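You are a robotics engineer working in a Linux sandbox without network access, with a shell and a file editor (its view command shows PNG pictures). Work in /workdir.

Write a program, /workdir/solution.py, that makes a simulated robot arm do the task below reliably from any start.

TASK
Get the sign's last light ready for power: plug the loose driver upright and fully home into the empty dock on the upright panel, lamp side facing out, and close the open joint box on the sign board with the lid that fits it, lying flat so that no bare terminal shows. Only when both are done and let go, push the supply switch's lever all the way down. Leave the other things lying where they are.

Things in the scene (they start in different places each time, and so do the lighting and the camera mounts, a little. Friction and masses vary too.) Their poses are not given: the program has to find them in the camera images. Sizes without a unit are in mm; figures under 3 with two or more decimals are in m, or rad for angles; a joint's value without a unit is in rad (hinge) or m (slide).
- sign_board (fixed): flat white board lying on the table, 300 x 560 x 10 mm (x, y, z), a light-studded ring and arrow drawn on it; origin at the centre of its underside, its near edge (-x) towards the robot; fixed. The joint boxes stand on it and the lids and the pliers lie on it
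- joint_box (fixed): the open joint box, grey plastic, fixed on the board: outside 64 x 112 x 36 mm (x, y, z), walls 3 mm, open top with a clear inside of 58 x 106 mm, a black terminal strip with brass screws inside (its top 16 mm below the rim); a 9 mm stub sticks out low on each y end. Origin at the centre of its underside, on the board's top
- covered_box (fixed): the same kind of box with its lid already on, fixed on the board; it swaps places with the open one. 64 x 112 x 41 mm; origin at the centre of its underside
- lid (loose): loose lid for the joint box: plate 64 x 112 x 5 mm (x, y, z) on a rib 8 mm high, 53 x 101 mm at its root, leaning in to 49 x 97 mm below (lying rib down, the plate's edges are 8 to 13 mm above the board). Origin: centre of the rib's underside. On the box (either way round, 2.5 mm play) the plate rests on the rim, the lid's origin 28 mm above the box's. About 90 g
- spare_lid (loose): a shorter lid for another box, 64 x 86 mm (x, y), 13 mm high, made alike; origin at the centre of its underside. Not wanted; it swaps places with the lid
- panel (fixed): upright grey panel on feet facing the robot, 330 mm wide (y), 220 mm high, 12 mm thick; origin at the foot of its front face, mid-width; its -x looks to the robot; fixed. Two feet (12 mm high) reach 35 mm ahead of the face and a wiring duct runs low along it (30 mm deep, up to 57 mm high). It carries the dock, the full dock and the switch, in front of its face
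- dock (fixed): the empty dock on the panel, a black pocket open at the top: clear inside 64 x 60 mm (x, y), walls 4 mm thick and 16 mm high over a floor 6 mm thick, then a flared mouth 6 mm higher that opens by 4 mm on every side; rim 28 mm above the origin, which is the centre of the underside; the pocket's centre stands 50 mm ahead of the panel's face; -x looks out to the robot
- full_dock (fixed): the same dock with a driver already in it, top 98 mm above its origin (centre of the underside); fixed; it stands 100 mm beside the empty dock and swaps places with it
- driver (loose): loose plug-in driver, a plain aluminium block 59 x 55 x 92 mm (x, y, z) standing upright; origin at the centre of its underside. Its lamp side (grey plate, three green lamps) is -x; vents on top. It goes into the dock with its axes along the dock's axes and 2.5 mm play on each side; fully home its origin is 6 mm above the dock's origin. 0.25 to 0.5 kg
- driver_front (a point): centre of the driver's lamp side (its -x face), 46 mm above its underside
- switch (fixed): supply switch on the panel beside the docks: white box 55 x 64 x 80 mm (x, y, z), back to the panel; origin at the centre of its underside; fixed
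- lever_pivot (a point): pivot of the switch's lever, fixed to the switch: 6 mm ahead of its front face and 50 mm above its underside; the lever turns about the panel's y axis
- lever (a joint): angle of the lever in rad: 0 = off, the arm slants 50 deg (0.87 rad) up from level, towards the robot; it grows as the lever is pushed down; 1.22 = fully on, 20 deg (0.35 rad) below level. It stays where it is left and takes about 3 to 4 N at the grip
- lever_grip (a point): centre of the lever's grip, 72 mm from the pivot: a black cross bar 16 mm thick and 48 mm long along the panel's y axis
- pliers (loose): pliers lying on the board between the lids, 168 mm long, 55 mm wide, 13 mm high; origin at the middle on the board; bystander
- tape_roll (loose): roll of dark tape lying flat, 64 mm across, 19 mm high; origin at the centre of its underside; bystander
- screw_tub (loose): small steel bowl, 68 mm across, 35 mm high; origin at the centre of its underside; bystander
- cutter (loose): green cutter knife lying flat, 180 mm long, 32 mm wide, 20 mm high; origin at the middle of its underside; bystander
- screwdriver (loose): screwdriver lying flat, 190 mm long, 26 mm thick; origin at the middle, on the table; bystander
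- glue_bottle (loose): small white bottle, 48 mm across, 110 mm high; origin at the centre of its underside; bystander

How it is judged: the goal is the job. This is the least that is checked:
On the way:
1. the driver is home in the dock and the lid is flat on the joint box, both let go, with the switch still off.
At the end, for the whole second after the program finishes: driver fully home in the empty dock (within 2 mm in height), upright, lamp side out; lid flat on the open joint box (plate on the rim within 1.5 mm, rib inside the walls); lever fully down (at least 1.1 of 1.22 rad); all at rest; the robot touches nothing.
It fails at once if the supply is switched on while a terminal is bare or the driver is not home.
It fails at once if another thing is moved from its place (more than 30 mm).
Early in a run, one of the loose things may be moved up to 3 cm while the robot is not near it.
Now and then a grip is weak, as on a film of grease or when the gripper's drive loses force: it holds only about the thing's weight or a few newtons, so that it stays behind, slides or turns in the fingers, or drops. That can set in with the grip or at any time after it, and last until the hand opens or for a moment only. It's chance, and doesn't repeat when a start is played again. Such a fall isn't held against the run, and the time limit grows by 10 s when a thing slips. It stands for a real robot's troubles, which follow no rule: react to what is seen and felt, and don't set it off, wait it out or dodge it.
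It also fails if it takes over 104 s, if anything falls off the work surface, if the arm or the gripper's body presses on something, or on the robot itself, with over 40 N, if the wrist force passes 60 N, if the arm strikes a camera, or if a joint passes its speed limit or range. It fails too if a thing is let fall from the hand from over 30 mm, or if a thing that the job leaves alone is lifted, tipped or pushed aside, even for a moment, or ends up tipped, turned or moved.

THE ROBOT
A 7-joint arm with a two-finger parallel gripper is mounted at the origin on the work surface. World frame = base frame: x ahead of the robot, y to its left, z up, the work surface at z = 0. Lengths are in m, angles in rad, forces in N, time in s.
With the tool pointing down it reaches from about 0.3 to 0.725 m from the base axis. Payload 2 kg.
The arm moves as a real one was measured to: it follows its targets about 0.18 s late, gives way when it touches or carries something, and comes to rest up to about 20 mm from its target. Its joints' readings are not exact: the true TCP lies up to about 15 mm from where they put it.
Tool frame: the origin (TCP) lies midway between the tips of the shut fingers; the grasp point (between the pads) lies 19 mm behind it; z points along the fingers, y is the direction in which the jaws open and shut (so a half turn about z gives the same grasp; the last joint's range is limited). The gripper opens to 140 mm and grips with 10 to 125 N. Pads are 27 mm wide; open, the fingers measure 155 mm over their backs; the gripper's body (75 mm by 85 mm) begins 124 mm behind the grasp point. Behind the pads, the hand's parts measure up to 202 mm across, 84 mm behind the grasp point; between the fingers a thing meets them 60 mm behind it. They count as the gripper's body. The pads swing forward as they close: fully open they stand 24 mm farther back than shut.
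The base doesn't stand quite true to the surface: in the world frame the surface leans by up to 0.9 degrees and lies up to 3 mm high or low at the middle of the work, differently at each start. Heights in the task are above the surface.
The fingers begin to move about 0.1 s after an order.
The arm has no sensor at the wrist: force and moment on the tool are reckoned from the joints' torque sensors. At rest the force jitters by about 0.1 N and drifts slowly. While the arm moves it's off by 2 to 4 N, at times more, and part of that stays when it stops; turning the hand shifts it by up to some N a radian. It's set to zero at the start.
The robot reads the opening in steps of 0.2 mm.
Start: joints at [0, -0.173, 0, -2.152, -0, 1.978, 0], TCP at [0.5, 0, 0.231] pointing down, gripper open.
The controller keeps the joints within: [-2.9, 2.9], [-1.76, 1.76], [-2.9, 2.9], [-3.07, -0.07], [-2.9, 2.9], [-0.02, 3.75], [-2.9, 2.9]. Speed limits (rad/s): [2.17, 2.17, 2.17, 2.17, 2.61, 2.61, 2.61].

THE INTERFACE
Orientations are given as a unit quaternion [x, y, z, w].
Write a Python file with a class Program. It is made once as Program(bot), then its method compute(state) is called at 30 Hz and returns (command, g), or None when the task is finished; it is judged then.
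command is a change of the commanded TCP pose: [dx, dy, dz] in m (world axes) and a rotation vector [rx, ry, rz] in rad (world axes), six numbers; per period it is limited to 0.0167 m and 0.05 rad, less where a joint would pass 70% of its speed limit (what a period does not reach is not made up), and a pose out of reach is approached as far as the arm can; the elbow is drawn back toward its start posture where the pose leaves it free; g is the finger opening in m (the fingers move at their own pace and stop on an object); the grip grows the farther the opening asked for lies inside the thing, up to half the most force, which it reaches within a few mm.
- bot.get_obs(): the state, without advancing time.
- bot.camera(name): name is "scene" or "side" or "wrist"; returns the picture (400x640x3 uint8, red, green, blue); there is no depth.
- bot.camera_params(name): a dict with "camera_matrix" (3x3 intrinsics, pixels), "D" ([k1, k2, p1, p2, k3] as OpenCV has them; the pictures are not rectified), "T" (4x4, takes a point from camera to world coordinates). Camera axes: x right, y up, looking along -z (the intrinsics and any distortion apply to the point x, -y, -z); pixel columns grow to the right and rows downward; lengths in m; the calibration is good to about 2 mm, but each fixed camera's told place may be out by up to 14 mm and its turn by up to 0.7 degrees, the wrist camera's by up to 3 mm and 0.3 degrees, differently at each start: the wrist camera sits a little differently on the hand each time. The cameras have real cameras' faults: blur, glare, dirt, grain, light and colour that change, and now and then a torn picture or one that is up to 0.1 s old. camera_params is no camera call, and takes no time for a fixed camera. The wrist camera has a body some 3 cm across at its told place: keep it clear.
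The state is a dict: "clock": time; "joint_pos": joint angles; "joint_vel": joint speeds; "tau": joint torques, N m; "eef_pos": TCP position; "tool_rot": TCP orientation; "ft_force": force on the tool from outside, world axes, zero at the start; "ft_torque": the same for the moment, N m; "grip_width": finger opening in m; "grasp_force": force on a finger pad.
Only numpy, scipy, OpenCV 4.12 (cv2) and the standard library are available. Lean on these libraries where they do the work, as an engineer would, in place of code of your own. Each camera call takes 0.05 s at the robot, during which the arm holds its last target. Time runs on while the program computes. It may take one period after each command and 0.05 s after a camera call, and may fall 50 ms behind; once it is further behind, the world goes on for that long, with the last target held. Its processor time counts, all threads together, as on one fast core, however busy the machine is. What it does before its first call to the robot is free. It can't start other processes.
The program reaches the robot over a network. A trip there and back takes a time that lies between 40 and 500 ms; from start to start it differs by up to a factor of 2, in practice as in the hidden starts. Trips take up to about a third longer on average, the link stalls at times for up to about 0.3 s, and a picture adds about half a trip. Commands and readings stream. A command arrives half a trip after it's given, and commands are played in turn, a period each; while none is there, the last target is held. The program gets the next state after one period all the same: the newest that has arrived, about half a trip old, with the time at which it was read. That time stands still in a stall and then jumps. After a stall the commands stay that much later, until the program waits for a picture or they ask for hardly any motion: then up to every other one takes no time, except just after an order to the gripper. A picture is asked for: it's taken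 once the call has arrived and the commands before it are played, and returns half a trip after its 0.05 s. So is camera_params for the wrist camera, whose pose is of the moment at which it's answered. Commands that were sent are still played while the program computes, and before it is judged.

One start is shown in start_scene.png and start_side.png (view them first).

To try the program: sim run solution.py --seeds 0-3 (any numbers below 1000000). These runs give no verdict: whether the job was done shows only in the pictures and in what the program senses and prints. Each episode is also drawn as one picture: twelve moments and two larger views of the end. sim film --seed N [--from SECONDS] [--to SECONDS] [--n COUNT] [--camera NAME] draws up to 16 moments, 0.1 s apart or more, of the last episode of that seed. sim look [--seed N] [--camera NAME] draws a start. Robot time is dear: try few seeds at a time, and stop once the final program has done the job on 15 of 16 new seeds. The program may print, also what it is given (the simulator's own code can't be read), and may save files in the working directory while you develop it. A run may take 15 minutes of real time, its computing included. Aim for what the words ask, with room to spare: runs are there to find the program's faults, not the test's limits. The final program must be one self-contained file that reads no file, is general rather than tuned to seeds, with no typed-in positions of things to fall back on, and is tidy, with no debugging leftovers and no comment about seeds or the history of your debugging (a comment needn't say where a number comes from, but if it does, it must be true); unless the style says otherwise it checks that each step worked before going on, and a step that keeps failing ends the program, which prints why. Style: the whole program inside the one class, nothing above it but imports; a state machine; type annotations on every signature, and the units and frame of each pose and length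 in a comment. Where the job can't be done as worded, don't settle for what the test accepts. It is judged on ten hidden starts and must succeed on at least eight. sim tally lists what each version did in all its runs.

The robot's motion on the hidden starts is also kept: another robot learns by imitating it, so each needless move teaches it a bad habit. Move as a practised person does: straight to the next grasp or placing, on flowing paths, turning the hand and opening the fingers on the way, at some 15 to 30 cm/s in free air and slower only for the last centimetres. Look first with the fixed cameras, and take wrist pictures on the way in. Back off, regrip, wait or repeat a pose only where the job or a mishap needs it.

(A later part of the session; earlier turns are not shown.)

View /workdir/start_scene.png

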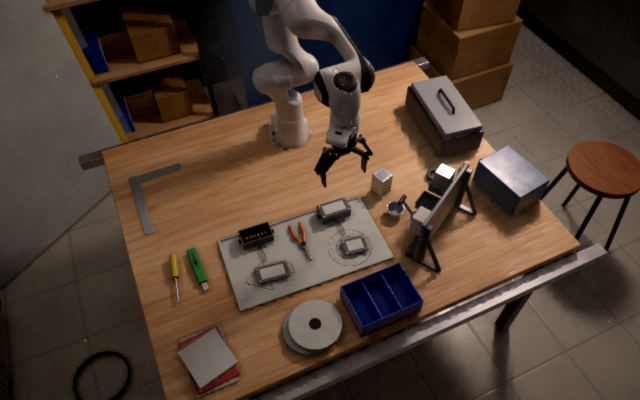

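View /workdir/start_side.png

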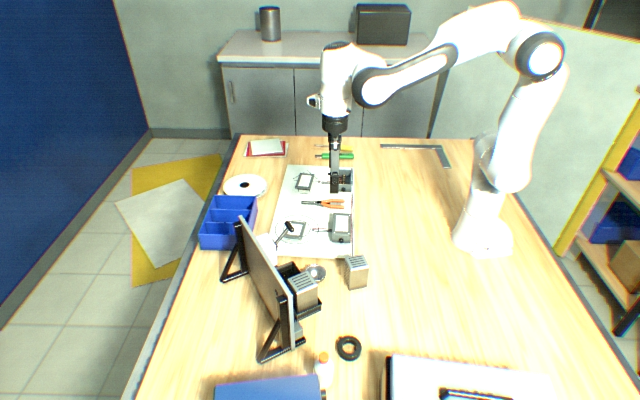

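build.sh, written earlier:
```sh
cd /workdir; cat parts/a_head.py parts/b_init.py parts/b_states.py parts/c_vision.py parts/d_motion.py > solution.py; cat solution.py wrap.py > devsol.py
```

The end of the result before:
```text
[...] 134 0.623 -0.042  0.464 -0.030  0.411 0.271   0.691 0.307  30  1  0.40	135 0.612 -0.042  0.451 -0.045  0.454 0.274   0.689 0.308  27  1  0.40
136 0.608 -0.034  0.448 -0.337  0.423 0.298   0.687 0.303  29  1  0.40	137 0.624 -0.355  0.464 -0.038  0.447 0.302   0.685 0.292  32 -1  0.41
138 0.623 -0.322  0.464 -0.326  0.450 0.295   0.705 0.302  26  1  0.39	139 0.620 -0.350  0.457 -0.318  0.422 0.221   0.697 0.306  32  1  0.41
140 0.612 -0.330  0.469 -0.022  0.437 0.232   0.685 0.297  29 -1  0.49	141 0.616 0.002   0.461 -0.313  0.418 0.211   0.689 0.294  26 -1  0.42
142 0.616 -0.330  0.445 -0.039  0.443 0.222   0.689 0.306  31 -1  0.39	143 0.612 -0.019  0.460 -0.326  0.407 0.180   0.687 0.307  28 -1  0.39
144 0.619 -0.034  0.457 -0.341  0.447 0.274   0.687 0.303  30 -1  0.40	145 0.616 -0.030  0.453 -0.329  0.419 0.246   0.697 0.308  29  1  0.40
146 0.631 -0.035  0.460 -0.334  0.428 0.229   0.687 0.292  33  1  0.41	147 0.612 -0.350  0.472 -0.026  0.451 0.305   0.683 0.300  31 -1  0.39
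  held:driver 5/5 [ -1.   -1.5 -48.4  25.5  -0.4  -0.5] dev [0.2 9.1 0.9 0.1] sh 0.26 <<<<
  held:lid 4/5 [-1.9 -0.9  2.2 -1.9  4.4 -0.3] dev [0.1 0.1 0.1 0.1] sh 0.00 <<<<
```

```bash
cd /workdir && sh build.sh && wc -l solution.py && cat solution.py
```

```bash
cd /workdir && cat wrap.py; sim tally
```

```text
951 solution.py
import itertools
from collections.abc import Callable, Generator, Iterable, Sequence
from dataclasses import dataclass, replace
from typing import Any

import cv2
import numpy as np
from scipy import fft
from scipy.optimize import least_squares
from scipy.spatial.transform import Rotation


class Program:
    """Close the joint box, dock the driver, then throw the supply switch.

    Lengths are in m, angles in rad, forces in N and times in s, unless a
    comment says mm or px. A pose is a 4x4 matrix, in the world frame unless a
    comment names another. The "hand" frame is the tool frame turned half a turn
    about its x axis: its origin is the TCP, z points up the arm, the jaws move
    along y and the wrist camera sits on its -x side.

    The program is a state machine. Each state is a generator that yields one
    command per period and returns the name of the next state.
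    """

    Steps = Generator[tuple[np.ndarray, float], None, Any]

    @dataclass
    class View:
        """One picture with its calibration."""

        rgb: np.ndarray
        matrix: np.ndarray  # intrinsics, px
        distortion: np.ndarray
        pose: np.ndarray  # camera in the world, OpenCV's camera axes
        clear: np.ndarray  # 1 where nothing on the hand hides the scene

    @dataclass
    class Model:
        """What a thing looks like, in its own frame."""

        level: float  # height of the plane in which it is searched for
        cue: str  # what is compared: "brightness", "warmth" of colour, or "groove" for thin dark lines
        # Convex patches in drawing order: corners, and the cue's value (NaN where there is no telling).
        patches: list[tuple[np.ndarray, float]]
        # Edge samples, one per row: point (3), direction to the brighter side (3).
        edges: np.ndarray | None = None

    @dataclass
    class Job:
        """A loose thing that has to be put into its seat."""

        name: str
        model: "Program.Model"
        body: np.ndarray  # corners, own frame
        width: float  # between the pads
        opening: float  # of the jaws, to take it and to let it go
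        weight: float
        grip: np.ndarray  # hand in the thing's frame when it is gripped
        peek: np.ndarray  # hand in the thing's frame for the picture before gripping
        standoff: np.ndarray  # thing in the seat's frame for the picture before seating
        lift: float  # straight up before it is carried
        depth: float  # how far it goes into its seat
        cell: float  # spacing of the search grid in wrist pictures
        share: float  # least share of its edges that a fit has to find
        tilt: float  # how far a fit is free to lean it: the lid's label shows a lean well, the vents do not
        ground: float  # world height of what it lies on
        pose: np.ndarray | None = None  # where it was last seen lying
        seat: np.ndarray | None = None  # where it belongs
        held: np.ndarray | None = None  # in the hand's frame, while it is held

    PERIOD = 1 / 30
    FAST, NEAR, SLOW = 0.25, 0.14, 0.045  # m/s: free air, closing in, last centimetres
    TURN_RATE = 1.0  # rad/s
    BLEND = 11  # periods over which corners, starts and stops are rounded off
    PRESS = 0.006  # how far past its seat a thing is pushed, for the arm gives way
    BUMP = 16.0  # a change of force that stops a move
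    ATTEMPTS = 4  # failures of one step that end the program

    # The arm: modified Denavit-Hartenberg rows (a, d, alpha), and the flange and TCP beyond the last joint.
    LINKS = ((0, 0.333, 0), (0, 0, -np.pi / 2), (0, 0.316, np.pi / 2), (0.0825, 0, np.pi / 2),
             (-0.0825, 0.384, -np.pi / 2), (0, 0, np.pi / 2), (0.088, 0, np.pi / 2))
    FLANGE, TCP = 0.107, 0.351
    # How it follows its targets, fitted to recorded free moves.
    JOINT_STIFFNESS = np.diag([58.0, 44, 73, 37, 51, 37, 15])  # N m/rad
    FLANGE_STIFFNESS = np.diag([490.0] * 3 + [13.8] * 3)  # N/m, N m/rad
    FRICTION = 0.9 * np.array([0.37, 1.39, 0.48, 1.26, 1.13, 0.72, 0.5])  # N m
    SAG_TORQUE = np.array([0, 0.69, 0, -0.47, 0, -0.59, 0])  # N m
    SAG_FORCE = 4.5
    ELBOW_PULL = 0.021  # share of the third joint's angle taken back per period
    ARM_LAG = 0.24  # from command to reading, besides the network

    # The panel, in its own frame.
    DOCK_X, DOCKS_Y, DOCK_Z = -0.05, 0.065, 0.095  # midway between the two docks' origins
    DOCK_SPACING = 0.1
    PIVOT = (-0.067, -0.085, 0.144)
    LEVER_ARM, LEVER_OFF, LEVER_ON, BAR_RADIUS = 0.072, 0.87, -0.35, 0.008  # angles are up from level
    BOARD_TOP = 0.01
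    VENT_PITCH = 0.055 / 6
    CAMERA_SLACK = 0.024  # how far the two fixed cameras may disagree
    FLIP = np.diag([1.0, -1, -1, 1])  # half turn about x: tool to hand, camera to OpenCV's camera

    def __init__(self, bot: Any) -> None:
        self.bot = bot
        self.box, self.bar = self.box_model(close=True), self.bar_model()
        self.lid = self.Job(
            name="lid", model=self.lid_model(0), body=self.block((-32, 32), (-56, 56), (8, 13)),
            width=0.112, opening=0.136, weight=0.9, grip=self.pose(z=-0.0035),
            peek=self.pose(z=0.055), standoff=self.pose(x=0.07, z=0.035), lift=0.025, depth=0.008,
            cell=0.002, share=0.45, tilt=0.02, ground=self.BOARD_TOP)
        self.driver = self.Job(
            name="driver", model=self.vent_model(), body=self.block((-29.5, 29.5), (-27.5, 27.5), (0, 92)),
            width=0.055, opening=0.09, weight=3.7, grip=self.pose(z=0.05),
            peek=self.pose(x=-0.015, z=0.135), standoff=self.pose(x=-0.014, z=0.07), lift=0.05, depth=0.022,
            cell=0.0012, share=0.6, tilt=0.003, ground=0.0)
        self.job = self.lid
        self.board, self.panel = np.eye(4), np.eye(4)
        self.side = 1  # 1 if the empty dock is left of the full one, else -1
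        self.lever = np.eye(4)  # pivot, with the panel's axes
        self.rough: dict[str, np.ndarray] = {}  # poses as the scene camera has them
        self.failures: dict[str, int] = {}

        self.state: dict[str, Any] = bot.get_obs()
        self.goal = self.hand()  # where the hand is meant to be
        self.sent = self.hand()  # where the arm has been told to put it
        self.trail = [self.goal]  # the goals of the latest periods
        self.bias = np.zeros(6)  # learned offset of the command, world axes
        self.drag = np.zeros(7)  # which way each joint is being pulled, -1 to 1
        self.load = 0.0
        self.free = np.zeros(3)  # the force reading while nothing is touched
        self.jaws = 0.14
        self.lag = 0  # periods from a command to its reading
        self.wrist: dict[str, np.ndarray] = {}  # calibration, with "T" in the hand's frame
        self.aligned = False  # whether "T" has been checked against the fingertips
        self.steps = self.run()

    def compute(self, state: dict[str, Any]) -> tuple[np.ndarray, float] | None:
        self.state = state
        return next(self.steps, None)

    # -------------------------------------------------------------------- states

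    def run(self) -> Steps:
        states = {"survey": self.survey, "sight": self.sight, "grasp": self.grasp, "carry": self.carry,
                  "seat": self.seat, "check": self.check, "recover": self.recover, "switch": self.switch}
        name = "survey"
        while name in states:
            name = yield from states[name]()
        print("Done: the box is closed, the driver is home and the supply is on." if name == "done" else "Gave up.")

    def retry(self, trouble: str, state: str) -> str:
        """Report a failed step; returns the state that deals with it, unless it keeps failing."""
        self.failures[trouble] = self.failures.get(trouble, 0) + 1
        print(f"{self.state['clock']:.1f} s: {trouble} ({self.failures[trouble]} of {self.ATTEMPTS})")
        return state if self.failures[trouble] < self.ATTEMPTS else "failed"

    def survey(self) -> Steps:
        """Find everything roughly with the two fixed cameras."""
        scene, side = self.fixed_view("scene"), self.fixed_view("side")
        before = self.state["clock"]
        self.wrist = dict(self.bot.camera_params("wrist"))
        self.state = self.bot.get_obs()
        self.wrist["T"] = np.linalg.inv(self.hand()) @ self.wrist["T"] @ self.FLIP
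        self.lag = round((np.clip(self.state["clock"] - before, 0.04, 0.5) + self.ARM_LAG) / self.PERIOD)
        missing = self.find_layout(scene, side)
        if missing:
            yield from self.hold(3)
            return self.retry(f"the fixed cameras do not show the {missing}", "survey")
        return "sight"

    def sight(self) -> Steps:
        """Go to just above the thing and find it exactly with the wrist camera."""
        job = self.job
        self.jaws = job.opening
        yield from self.travel([(job.pose @ job.peek, self.FAST)])
        view = yield from self.look()
        if not self.aligned:
            self.align_camera(view)
        pose = self.locate(view, job, [job.pose], 0.07, np.radians(np.arange(-30, 31, 5)))
        if pose is None:
            return self.retry(f"the {job.name} is not where it was seen", "recover")
        if job.name in self.rough:
            job.ground = pose[2, 3]
            self.correct_seat(pose, self.rough.pop(job.name))
        job.pose = pose
        return "grasp"

    def grasp(self) -> Steps:
        """Lower the open jaws round the thing and close them."""
        job = self.job
        target = job.pose @ job.grip
        clear = job.model.level - job.grip[2, 3] - self.setback(job.opening) + 0.01
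        legs = [(target @ self.pose(z=max(clear, 0.022)), self.NEAR), (target @ self.pose(z=0.012), self.NEAR), (target, self.SLOW)]
        if not (yield from self.travel(legs)) or not (yield from self.arrive(0.002, 0.006)):
            return self.retry(f"the hand is blocked on its way to the {job.name}", "recover")
        for self.jaws in np.arange(job.opening, job.width - 0.013, -0.004):  # gently
            yield self.command(self.goal, learn=False)
        yield from self.hold(self.lag + 20, lambda: self.state["grasp_force"] > 20 and self.gripping(), learn=False)
        if not self.gripping():
            return self.retry(f"the jaws have missed the {job.name}", "recover")
        job.held, self.load = np.linalg.inv(job.grip), job.weight
        return "carry"

    def carry(self) -> Steps:
        """Bring the thing to just before its seat and measure both in one picture."""
        job = self.job
        standoff = job.seat @ job.standoff @ job.grip
        if self.gap(self.goal, job.seat) < 0.09:  # another go
            legs = [(self.pose(z=standoff[2, 3] - self.goal[2, 3]) @ self.goal, self.NEAR)]
        else:
            legs = [(self.pose(z=job.lift) @ self.goal, self.NEAR)]
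            if job is self.driver:  # come in from the front, clear of the docks
                legs.append((standoff @ self.pose(x=-0.06, z=-0.02), self.FAST))
        legs.append((standoff, self.FAST))
        arrived = yield from self.travel(legs)
        if not self.gripping():
            job.pose = self.pose(*self.hand()[:2, 3], job.ground)
            return self.retry(f"the {job.name} has slipped out of the hand", "recover")
        if not arrived:
            return self.retry(f"the {job.name} has bumped into something", "carry")
        view = yield from self.look()
        unseen = f"the {job.name} cannot be made out in the hand"
        if not self.measure_held(view) and unseen not in self.failures:  # after a second look, trust the grasp
            return self.retry(unseen, "carry")
        self.hide(view, self.place(self.hand() @ job.held, job.body))
        seat = self.measure_box(view) if job is self.lid else self.measure_dock(view)
        if seat is None:
            job.standoff = self.pose(z=0.025) @ job.standoff  # the hand hides less from higher up
            return self.retry(f"the {job.name}'s seat cannot be made out", "carry")
        job.seat = seat
        return "seat"

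    def seat(self) -> Steps:
        """Lower the thing into its seat, and let go once it is felt to be down."""
        job = self.job
        target = job.seat @ np.linalg.inv(job.held)

        def above(height: float) -> np.ndarray:
            return self.pose(z=height) @ target

        legs = [(above(job.depth + 0.018), self.NEAR), (above(-self.PRESS), self.SLOW)]
        yield from self.travel(legs, touch=target[2, 3] + job.depth + 0.002)
        yield from self.hold(self.lag + 2, learn=False)
        if not self.gripping():
            job.pose = job.seat
            return self.retry(f"the {job.name} has slipped out of the hand", "check")
        if self.hand()[2, 3] - target[2, 3] > 0.011:
            return self.retry(f"the {job.name} has caught on the rim", "carry")
        return "check"

    def check(self) -> Steps:
        """Let go, draw back and see that the thing lies in its seat."""
        job = self.job
        job.held, self.load, self.jaws = None, 0.0, job.opening
        yield from self.hold(6, learn=False)
        if job is self.lid:
            legs = [(job.seat @ job.peek, self.NEAR)]
        else:
            vantage = self.panel @ self.pose(self.DOCK_X - 0.01, self.DOCKS_Y - self.DOCK_SPACING / 2, self.DOCK_Z + 0.145)
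            legs = [(job.seat @ self.pose(z=0.11), self.NEAR), (vantage, self.FAST)]
        yield from self.travel(legs, guarded=False)
        for _ in range(2):
            view = yield from self.look()
            pose = self.locate(view, job, [job.seat], 0.008, np.radians([-3, 0, 3]))
            if pose is not None and self.seated(pose):
                break
        else:
            job.pose = job.seat
            return self.retry(f"the {job.name} does not lie in its seat", "recover")
        if job is self.lid:
            self.rough["driver"] = self.search(self.fixed_view("scene"), self.driver_model(), self.rough["driver"], 0.04,
                                               np.radians(np.arange(-12, 13, 4)), 0.003)[0]  # it may have been moved
            self.driver.pose = self.pose(*(job.seat - self.rough["box"])[:2, 3]) @ self.rough["driver"]
            self.job = self.driver
            return "sight"
        self.measure_lever(view)
        return "switch"

    def recover(self) -> Steps:
        """Open the jaws, rise, and look round for a thing that was missed, lost or badly placed."""
        job = self.job
        job.held, self.load, self.jaws = None, 0.0, job.opening
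        yield from self.hold(6, learn=False)
        height = max((job.pose @ job.peek)[2, 3] + 0.02, self.goal[2, 3])
        vantage = self.pose(*job.pose[:2, 3], height, self.yaw_of(self.goal))
        yield from self.travel([(self.pose(z=height - self.goal[2, 3]) @ self.goal, self.NEAR), (vantage, self.FAST)], guarded=False)
        job.pose = self.find_again((yield from self.look()))
        if job.pose is None:
            job.pose = self.scan_for(job, [self.fixed_view("scene"), self.fixed_view("side")])
< truncated lines 291-706 >
... splits), model.patches):
                cv2.fillConvexPoly(template, cv2.convexHull(part), value, shift=4)
        scores = self.correlate(cue - cue.mean(), self.sample(view.clear, pixels), templates)
        return scores.max(axis=0), yaws[scores.argmax(axis=0)]

    @staticmethod
    def correlate(image: np.ndarray, seen: np.ndarray, templates: np.ndarray) -> np.ndarray:
        """Normalised correlation over the pixels that are seen in the image and known in each template.

        It is damped where the image is flat or little of it is seen.
        """
        known = np.isfinite(templates)
        weights = known.astype(np.float32) / known.sum(axis=(1, 2), keepdims=True, dtype=np.float32)
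        values = np.where(known, templates, np.float32(0))
        size = [fft.next_fast_len(n, real=True) for n in image.shape]
        rows, columns = np.subtract(image.shape, templates.shape[1:]) + 1
        pictures = [fft.rfft2(seen * image ** power, size) for power in range(3)]
        patterns = [fft.rfft2(weights * values ** power, size).conj() for power in range(3)]
        part, *sums = (fft.irfft2(pictures[i] * patterns[j], size)[:, :rows, :columns]
                       for i, j in ((0, 0), (1, 0), (2, 0), (0, 1), (0, 2), (1, 1)))
        part = np.maximum(part, 0.05)
        a, aa, b, bb, ab = (total / part for total in sums)
        spread = (np.maximum(aa - a * a, 0) + 0.05) * np.maximum(bb - b * b, 0.02)
        return (ab - a * b) / np.sqrt(spread) * np.sqrt(np.minimum(part / 0.7, 1))

    def search(self, view: View, model: Model, guess: np.ndarray, reach: float,
               turns: np.ndarray, cell: float) -> tuple[np.ndarray, float]:
        """The best pose, and its score, within `reach` and the given turns of a guess, whose lean it keeps."""
        top, yaw = guess @ self.pose(z=model.level), self.yaw_of(guess)
        scores, yaws = self.match(view, model, top[:3, 3] - (0, 0, model.level), reach, yaw + turns, cell)
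        row, column = np.unravel_index(scores.argmax(), scores.shape)
        dx, dy = (np.array([column, row]) - len(scores) // 2) * cell
        top = self.shifted(top, np.array([dx, dy, 0, 0, 0, yaws[row, column] - yaw]))
        return top @ self.pose(z=-model.level), float(scores.max())

    def climb(self, view: View, model: Model, pose: np.ndarray, cell: float) -> tuple[np.ndarray, float]:
        """Search again and again from the best pose so far, until the score stops growing."""
        score = -1.0
        while True:
            nearby, better = self.search(view, model, pose, 5 * cell, np.radians([-6, -2, 0, 2, 6]), cell)
            if better < score + 0.005:
                return pose, score
            pose, score = nearby, better

    def scan(self, views: Sequence[View], model: Model, areas: Iterable[np.ndarray], reach: float, turns: np.ndarray,
             cell: float, allowed: Callable[[np.ndarray], bool]) -> list[np.ndarray]:
        """The three likeliest allowed poses within `reach` and the given turns of the areas' poses.

        Poses are as the first view has them; further views only add their votes.
        """
        slack = np.ones((2 * round(self.CAMERA_SLACK / cell) + 1,) * 2, np.uint8)
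        found = []
        for area in areas:
            maps = [self.match(view, model, area[:3, 3], reach, self.yaw_of(area) + turns, cell) for view in views]
            scores = maps[0][0] + sum(cv2.dilate(other, slack) for other, _ in maps[1:])
            for row, column in np.argwhere(scores == cv2.dilate(scores, slack)):
                shift = (np.array([column, row, len(scores) // 2]) - len(scores) // 2) * cell
                found.append((scores[row, column], self.pose(*(area[:3, 3] + shift), maps[0][1][row, column])))
        poses = []
        for _, pose in sorted(found, key=lambda item: -item[0]):
            if len(poses) < 3 and allowed(pose) and all(self.gap(pose, other) > 0.06 for other in poses):
                poses.append(pose)
        return poses

    def fit(self, view: View, model: Model, guess: np.ndarray, tilt: float,
            ranges: Sequence[float] = (7, 4, 2.5, 2)) -> tuple[np.ndarray, float]:
        """Fit a model's edges to the picture; returns the pose and the share of edges found.

        `tilt` is how far the thing is expected to lean from the guess, and `ranges` are
        the distances (px) within which edges are sought in successive rounds. The share
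        is the lesser of those of the edges that run along and across the model.
        """
        grey = cv2.GaussianBlur(view.rgb.astype(np.float32).mean(axis=2), (0, 0), 0.7)
        pivot = guess @ self.pose(z=model.level)
        points = model.edges[:, :3] - (0, 0, model.level)
        # Unknowns: shift, rotation vector, and how far (px) bright areas bleed into dark ones.
        spread = np.array([0.01, 0.01, 0.02, tilt, tilt, 1.0, 0.4])
        unknowns = np.zeros(7)
        for reach in ranges:
            pose = self.shifted(pivot, unknowns)
            pixels = self.project(view, self.place(pose, points))
            normals = self.project(view, self.place(pose, points + 1e-4 * model.edges[:, 3:])) - pixels
            normals /= np.linalg.norm(normals, axis=1, keepdims=True)
            offsets = np.arange(-reach - 1, reach + 1.01, 0.5)
            rays = pixels[:, None] + normals[:, None] * offsets[:, None]
            profile = self.sample(grey, rays)
            rise = (profile[:, 2:] - profile[:, :-2]) / np.sqrt(profile.mean(axis=1, keepdims=True) + 10)
            offsets, rows = offsets[1:-1], np.arange(len(rise))
            peak = (rise[:, 1:-1] >= rise[:, :-2]) & (rise[:, 1:-1] > rise[:, 2:])
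            best = np.argmax(peak * rise[:, 1:-1] / (1 + (offsets[1:-1] / reach) ** 2), axis=1) + 1
            before, top, after = (rise[rows, best + step] for step in (-1, 0, 1))
            offset = offsets[best] + 0.25 * (before - after) / np.minimum(before - 2 * top + after, -1e-6)
            visible = self.sample(view.clear, rays).min(axis=1) > 0.5
            used = visible & peak[rows, best - 1] & (top > 0.25)
            if used.sum() < 0.25 * len(points):
                return guess, 0.0
            targets = (pixels + normals * offset[:, None])[used]
            weights = top[used] / (top[used] + 1.0)
            weights *= 8 / np.linalg.norm(weights)  # neighbouring samples err together

            def misses(x: np.ndarray) -> np.ndarray:
                seen = self.project(view, self.place(self.shifted(pivot, x), points[used]))
                return np.sum((seen - targets) * normals[used], axis=1) - x[6]

            def residuals(x: np.ndarray) -> np.ndarray:
                miss = misses(x)  # stray edges level off; the priors do not
                return np.concatenate([weights * miss / np.hypot(1, miss / softness), 0.1 * reach * x / spread])

            softness = 0.25 * reach ** 1.5
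            unknowns = least_squares(residuals, unknowns, method="lm", x_scale=spread, ftol=1e-3, xtol=1e-3).x
        found = np.zeros(len(points), bool)
        found[used] = np.abs(misses(unknowns)) < 1.2
        lengthwise = np.abs(model.edges[:, 3]) < 0.7
        share = min(float(found[way].sum() / max(visible[way].sum(), 0.45 * way.sum())) for way in (lengthwise, ~lengthwise))
        return self.shifted(pivot, unknowns) @ self.pose(z=-model.level), share

    # ------------------------------------------------------------------- cameras

    def fixed_view(self, name: str) -> View:
        rgb, params = self.bot.camera(name), self.bot.camera_params(name)
        self.state = self.bot.get_obs()
        return self.View(rgb, params["camera_matrix"], params["D"], params["T"] @ self.FLIP, np.ones(rgb.shape[:2], np.float32))

    def look(self) -> Steps:
        """Let the arm catch up and take a wrist picture; returns the view."""
        yield from self.hold(8, learn=False)
        for _ in range(3):
            rgb = self.bot.camera("wrist")
            self.state = self.bot.get_obs()
            if np.linalg.norm(self.jacobians(self.state["joint_pos"])[0][:3] @ self.state["joint_vel"]) < 0.012:
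                break
        hand, width = self.hand(), self.state["grip_width"]
        self.trail, self.free = [self.goal], self.state["ft_force"]
        view = self.View(rgb, self.wrist["camera_matrix"], self.wrist["D"], hand @ self.wrist["T"], np.ones(rgb.shape[:2], np.float32))
        half, tip = 500 * width, 1000 * self.setback(width)
        for s in (-1, 1):  # pad, inner link and outer link of each finger: mm, hand frame
            for x, near, far in ((14, (half, half + 9, tip), (half, half + 9, tip + 68)),
                                 (18, (half + 5, half + 19, tip + 64), (9, 22, 165)),
                                 (14, (half + 18, half + 36, tip + 68), (38, 58, 165))):
                ends = [self.block((-x, x), (s * inner, s * outer), (z,)) for inner, outer, z in (near, far)]
                self.hide(view, self.place(hand, np.vstack(ends)))
        return view

    def hide(self, view: View, points: np.ndarray) -> None:
        """Mark the part of the picture that is covered by the hull of some world points."""
        cv2.fillConvexPoly(view.clear, cv2.convexHull(self.project(view, points).astype(np.int32)), 0.0)

    # -------------------------------------------------------------------- motion

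    def hand(self) -> np.ndarray:
        """The hand's pose by the latest readings."""
        pose = self.pose(*self.state["eef_pos"])
        pose[:3, :3] = Rotation.from_quat(self.state["tool_rot"]).as_matrix()
        return pose @ self.FLIP

    @staticmethod
    def setback(width: float) -> float:
        """How far behind the TCP the fingertips are at an opening; they swing on 100 mm links."""
        return float(0.1 * (np.cos(0.049) - np.cos(np.arcsin(width / 0.2 - 0.049))))

    def gripping(self) -> bool:
        return abs(self.state["grip_width"] - self.job.width + 0.002) < 0.005

    def contact(self) -> float:
        """The force on the hand, counted from the last time it hung free."""
        return float(np.linalg.norm(self.state["ft_force"] - self.free))

    def travel(self, legs: Sequence[tuple[np.ndarray, float]], touch: float = -1.0, guarded: bool = True) -> Steps:
        """Move through (pose, speed) legs on one flowing path; returns whether the end was reached.

        Contact is expected below the world height `touch`. A guarded move stops
        when the hand bumps into something or loses what it holds.
        """
        start, pushed, limit = self.goal, 0, max(self.BUMP, self.contact() + 8)
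        knots = np.array([np.zeros(6)] + [self.twist(start, pose) for pose, _ in legs])
        spans = np.diff(knots, axis=0)
        times = np.maximum(np.linalg.norm(spans[:, :3], axis=1) / [speed for _, speed in legs],
                           np.linalg.norm(spans[:, 3:], axis=1) / self.TURN_RATE)
        if times.sum() < self.PERIOD / 10:
            return True
        ticks = np.concatenate([[0], np.cumsum(times + 1e-6)]) / self.PERIOD
        window = np.hanning(self.BLEND + 2)[1:-1]
        periods = np.arange(2 - self.BLEND, np.ceil(ticks[-1]) + self.BLEND)
        path = [np.convolve(np.interp(periods, ticks, axis), window / window.sum(), "valid") for axis in knots.T]
        for twist in np.transpose(path):
            yield self.command(self.shifted(start, twist), learn=self.hand()[2, 3] > touch and guarded)
            lost = self.job.held is not None and not self.gripping()
            pushed = pushed + 1 if self.contact() > limit else 0
            if guarded and (lost or pushed >= 3):
                return False
        return True

    def hold(self, periods: int, until: Callable[[], bool] | None = None, learn: bool = True) -> Steps:
        """Keep the goal for some periods, or until a condition is met."""
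        for _ in range(periods):
            if until is not None and until():
                return
            yield self.command(self.goal, learn)

    def arrive(self, wanted: float, allowed: float) -> Steps:
        """Wait for the hand to get within `wanted` of its goal; returns whether it is within `allowed`."""
        def error() -> float:
            return float(np.linalg.norm(self.twist(self.hand(), self.goal)[:3]))

        yield from self.hold(self.lag + 15, lambda: error() < wanted)
        return error() < allowed

    def command(self, goal: np.ndarray, learn: bool) -> tuple[np.ndarray, float]:
        """One period's command, leading the goal by as much as friction and weight hold the arm back.

        If `learn`, what error remains against the goals of one lag ago is integrated.
        """
        change = np.zeros(6)
        if learn and self.contact() < 8:
            later, due, earlier = (self.trail[max(len(self.trail) - self.lag + i, 0)] for i in (3, 0, -3))
            velocity = self.twist(earlier, later) / (6 * self.PERIOD)
            error = self.twist(self.hand(), due)
            along = velocity[:3] / np.hypot(np.linalg.norm(velocity[:3]), 0.02)
            error[:3] -= along * (along @ error[:3])  # along the path the error is mostly timing
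            speed = np.linalg.norm(velocity[:3]) + 0.1 * np.linalg.norm(velocity[3:])
            change = 0.9 * self.PERIOD * error / (1 + (speed / 0.1) ** 2)
            self.bias = np.clip(self.bias + change, -0.03, 0.03)

        joints = self.state["joint_pos"]
        at_tcp, at_flange = self.jacobians(joints)
        elbow = -self.ELBOW_PULL * joints[2] * np.eye(7)[2]
        motion = elbow + np.linalg.pinv(at_tcp) @ (self.twist(self.goal, goal) + change - at_tcp @ elbow)
        self.drag = np.clip(self.drag + np.clip(motion / 0.002, -0.3, 0.3), -1, 1)
        torque = self.FRICTION * self.drag + self.SAG_TORQUE + at_flange[2] * (self.SAG_FORCE + self.load)
        lead = at_tcp @ np.linalg.solve(self.JOINT_STIFFNESS + at_flange.T @ self.FLANGE_STIFFNESS @ at_flange, torque)

        step = self.twist(self.sent, self.shifted(goal, self.bias + lead))
        step /= max(1.0, np.linalg.norm(step[:3]) / 0.012, np.linalg.norm(step[3:]) / 0.045)
        self.sent = self.shifted(self.sent, step)
        self.goal, self.trail = goal, self.trail[-60:] + [goal]
        return step, self.jaws

    def jacobians(self, joints: np.ndarray) -> tuple[np.ndarray, np.ndarray]:
        """The arm's Jacobians at the TCP and at the flange, in world axes."""
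        frame, frames = np.eye(4), []
        for (a, d, alpha), angle in zip(self.LINKS, joints):
            frame = frame @ self.shifted(np.eye(4), np.array([a, 0, 0, alpha, 0, 0])) @ self.pose(z=d, yaw=angle)
            frames.append(frame)
        axes, origins = np.array(frames)[:, :3, 2], np.array(frames)[:, :3, 3]
        at_tcp, at_flange = (np.vstack([np.cross(axes, origins[-1] + length * axes[-1] - origins).T, axes.T])
                             for length in (self.TCP, self.FLANGE))
        return at_tcp, at_flange
```

```text


import pickle, time, os
_Base = Program
class Program(_Base):
    def __init__(s, bot):
        s.log=[]; s.pics=[]; s.name='?'; s.fn='data/r_%d.pkl'%(time.time()*1000%1e9); s.dead=False
        print('LOG', s.fn)
        super().__init__(bot)
        for n in ('survey','sight','grasp','carry','seat','check','recover','switch','stand','turn'):
            if hasattr(s,n): setattr(s,n,s._wrap(n,getattr(s,n)))
    def _wrap(s,n,f):
        def g():
            s.name=n+':'+s.job.name
            r=yield from f()
            if n in ('seat','switch'):
                lo=min(s.log[-60:],key=lambda l:l['hand'][2,3]); ref=s.job.seat@np.linalg.inv(s._held) if n=='seat' else s.lever
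                print('   %s end err mm'%n,np.round((np.linalg.inv(ref)@lo['hand'])[:3,3]*1e3,1),'F',np.round(lo['st']['ft_force'],1))
            if n=='grasp': print('   close Fz max %.1f w %.1f err'%(max(l['st']['ft_force'][2] for l in s.log[-25:])-s.free[2],s.state['grip_width']*1e3),np.round(s.twist(s.goal,s.hand())[:3]*1e3,1))
            if n=='seat':
                e=[np.linalg.inv(ref)@l['hand'] for l in s.log[-90:]]; e=[x for x in e if x[2,3]<s.job.depth+.002]
                if e: print('   entry err',np.round(e[0][:3,3]*1e3,1),np.round(np.degrees(s.twist(np.eye(4),e[0])[3:]),1))
            if n=='carry' and s.job.held is not None: s._held=s.job.held
            s._save()
            return r
        return g
    def _save(s):
        if s.name.startswith('switch') or s.dead: pickle.dump((s.log,s.pics),open(s.fn,'wb'))
    def _sp(s,T): return '(%.1f %.1f %.1f y%.1f t%.1f)'%(*(T[:3,3]*1e3),np.degrees(s.yaw_of(T)),np.degrees(s.tilt_of(T)))
    def fit(s,view,model,guess,*a,**k):
        r=super().fit(view,model,guess,*a,**k)
        s.pics[-1]['fits'].append((model.edges,r[0],r[1],model.level))
        if len(model.edges)==160: s._l=s.lamp_green(view,r[0])
        print('%5.1f %s fit n%d'%(s.state['clock'],s.name,len(model.edges)),s._sp(r[0]),'sh %.2f'%r[1],'inhand',s._sp(np.linalg.inv(s.hand())@r[0]),'lamp %.2f'%s._l if len(model.edges)==160 else '')
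        return r
    def find_layout(s,a,b):
        r=super().find_layout(a,b)
        if not r: print('lag',s.lag,'lid',s._sp(s.lid.pose),'box',s._sp(s.lid.seat),'drv',s._sp(s.rough['driver']),'dock',s._sp(s.driver.seat),s.side)
        return r
    def measure_lever(s,v):
        r=super().measure_lever(v); print('   lever in panel',s._sp(np.linalg.inv(s.panel)@s.lever)); return r
    def fixed_view(s,n):
        v=super().fixed_view(n); s.pics.append(dict(cam=n,v=dict(vars(v)),t=s.state['clock'],name=s.name,fits=[])); return v
    def look(s,*a,**k):
        v=yield from super().look(*a,**k)
        s.pics.append(dict(cam='wrist',v=dict(vars(v)),t=s.state['clock'],name=s.name,fits=[],hand=s.hand(),goal=s.goal,st=s.state,i=len(s.log)))
        return v
    def compute(s,st):
        try: r=super().compute(st)
        except Exception:
            s.dead=True; s._save(); raise
        s.log.append(dict(st=st,goal=s.goal,sent=s.sent,hand=s.hand(),bias=s.bias,name=s.name,g=s.jaws))
        if r is None or len(s.log)%900==0: s.dead=True; s._save(); s.dead=False
        return r
version 1, probe0.py: 2 runs, on seeds 0-1; peak wrist force 0 N, highest fall 0 mm, largest shift of a thing to be left alone 0 mm
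version 2, probe1.py: 3 runs, on seeds 4-6; peak wrist force 2 N, highest fall 0 mm, largest shift of a thing to be left alone 0 mm
version 3, devsol.py: 1 runs, on seeds 4; peak wrist force 16 N, highest fall 0 mm, largest shift of a thing to be left alone 0 mm
version 4, dev2.py: 1 runs, on seeds 4; peak wrist force 14 N, highest fall 0 mm, largest shift of a thing to be left alone 0 mm
version 5, devsol.py: 1 runs, on seeds 4; peak wrist force 10 N, highest fall 2 mm, largest shift of a thing to be left alone 0 mm
version 6, devsol.py: 1 runs, on seeds 4; peak wrist force 14 N, highest fall 1 mm, largest shift of a thing to be left alone 0 mm
version 7, devsol.py: 4 runs, on seeds 0-3; peak wrist force 15 N, highest fall 0 mm, largest shift of a thing to be left alone 0 mm
version 8, devsol.py: 4 runs, on seeds 0-3; peak wrist force 0 N, highest fall 0 mm, largest shift of a thing to be left alone 0 mm
The program as it stands hasn't run.
```

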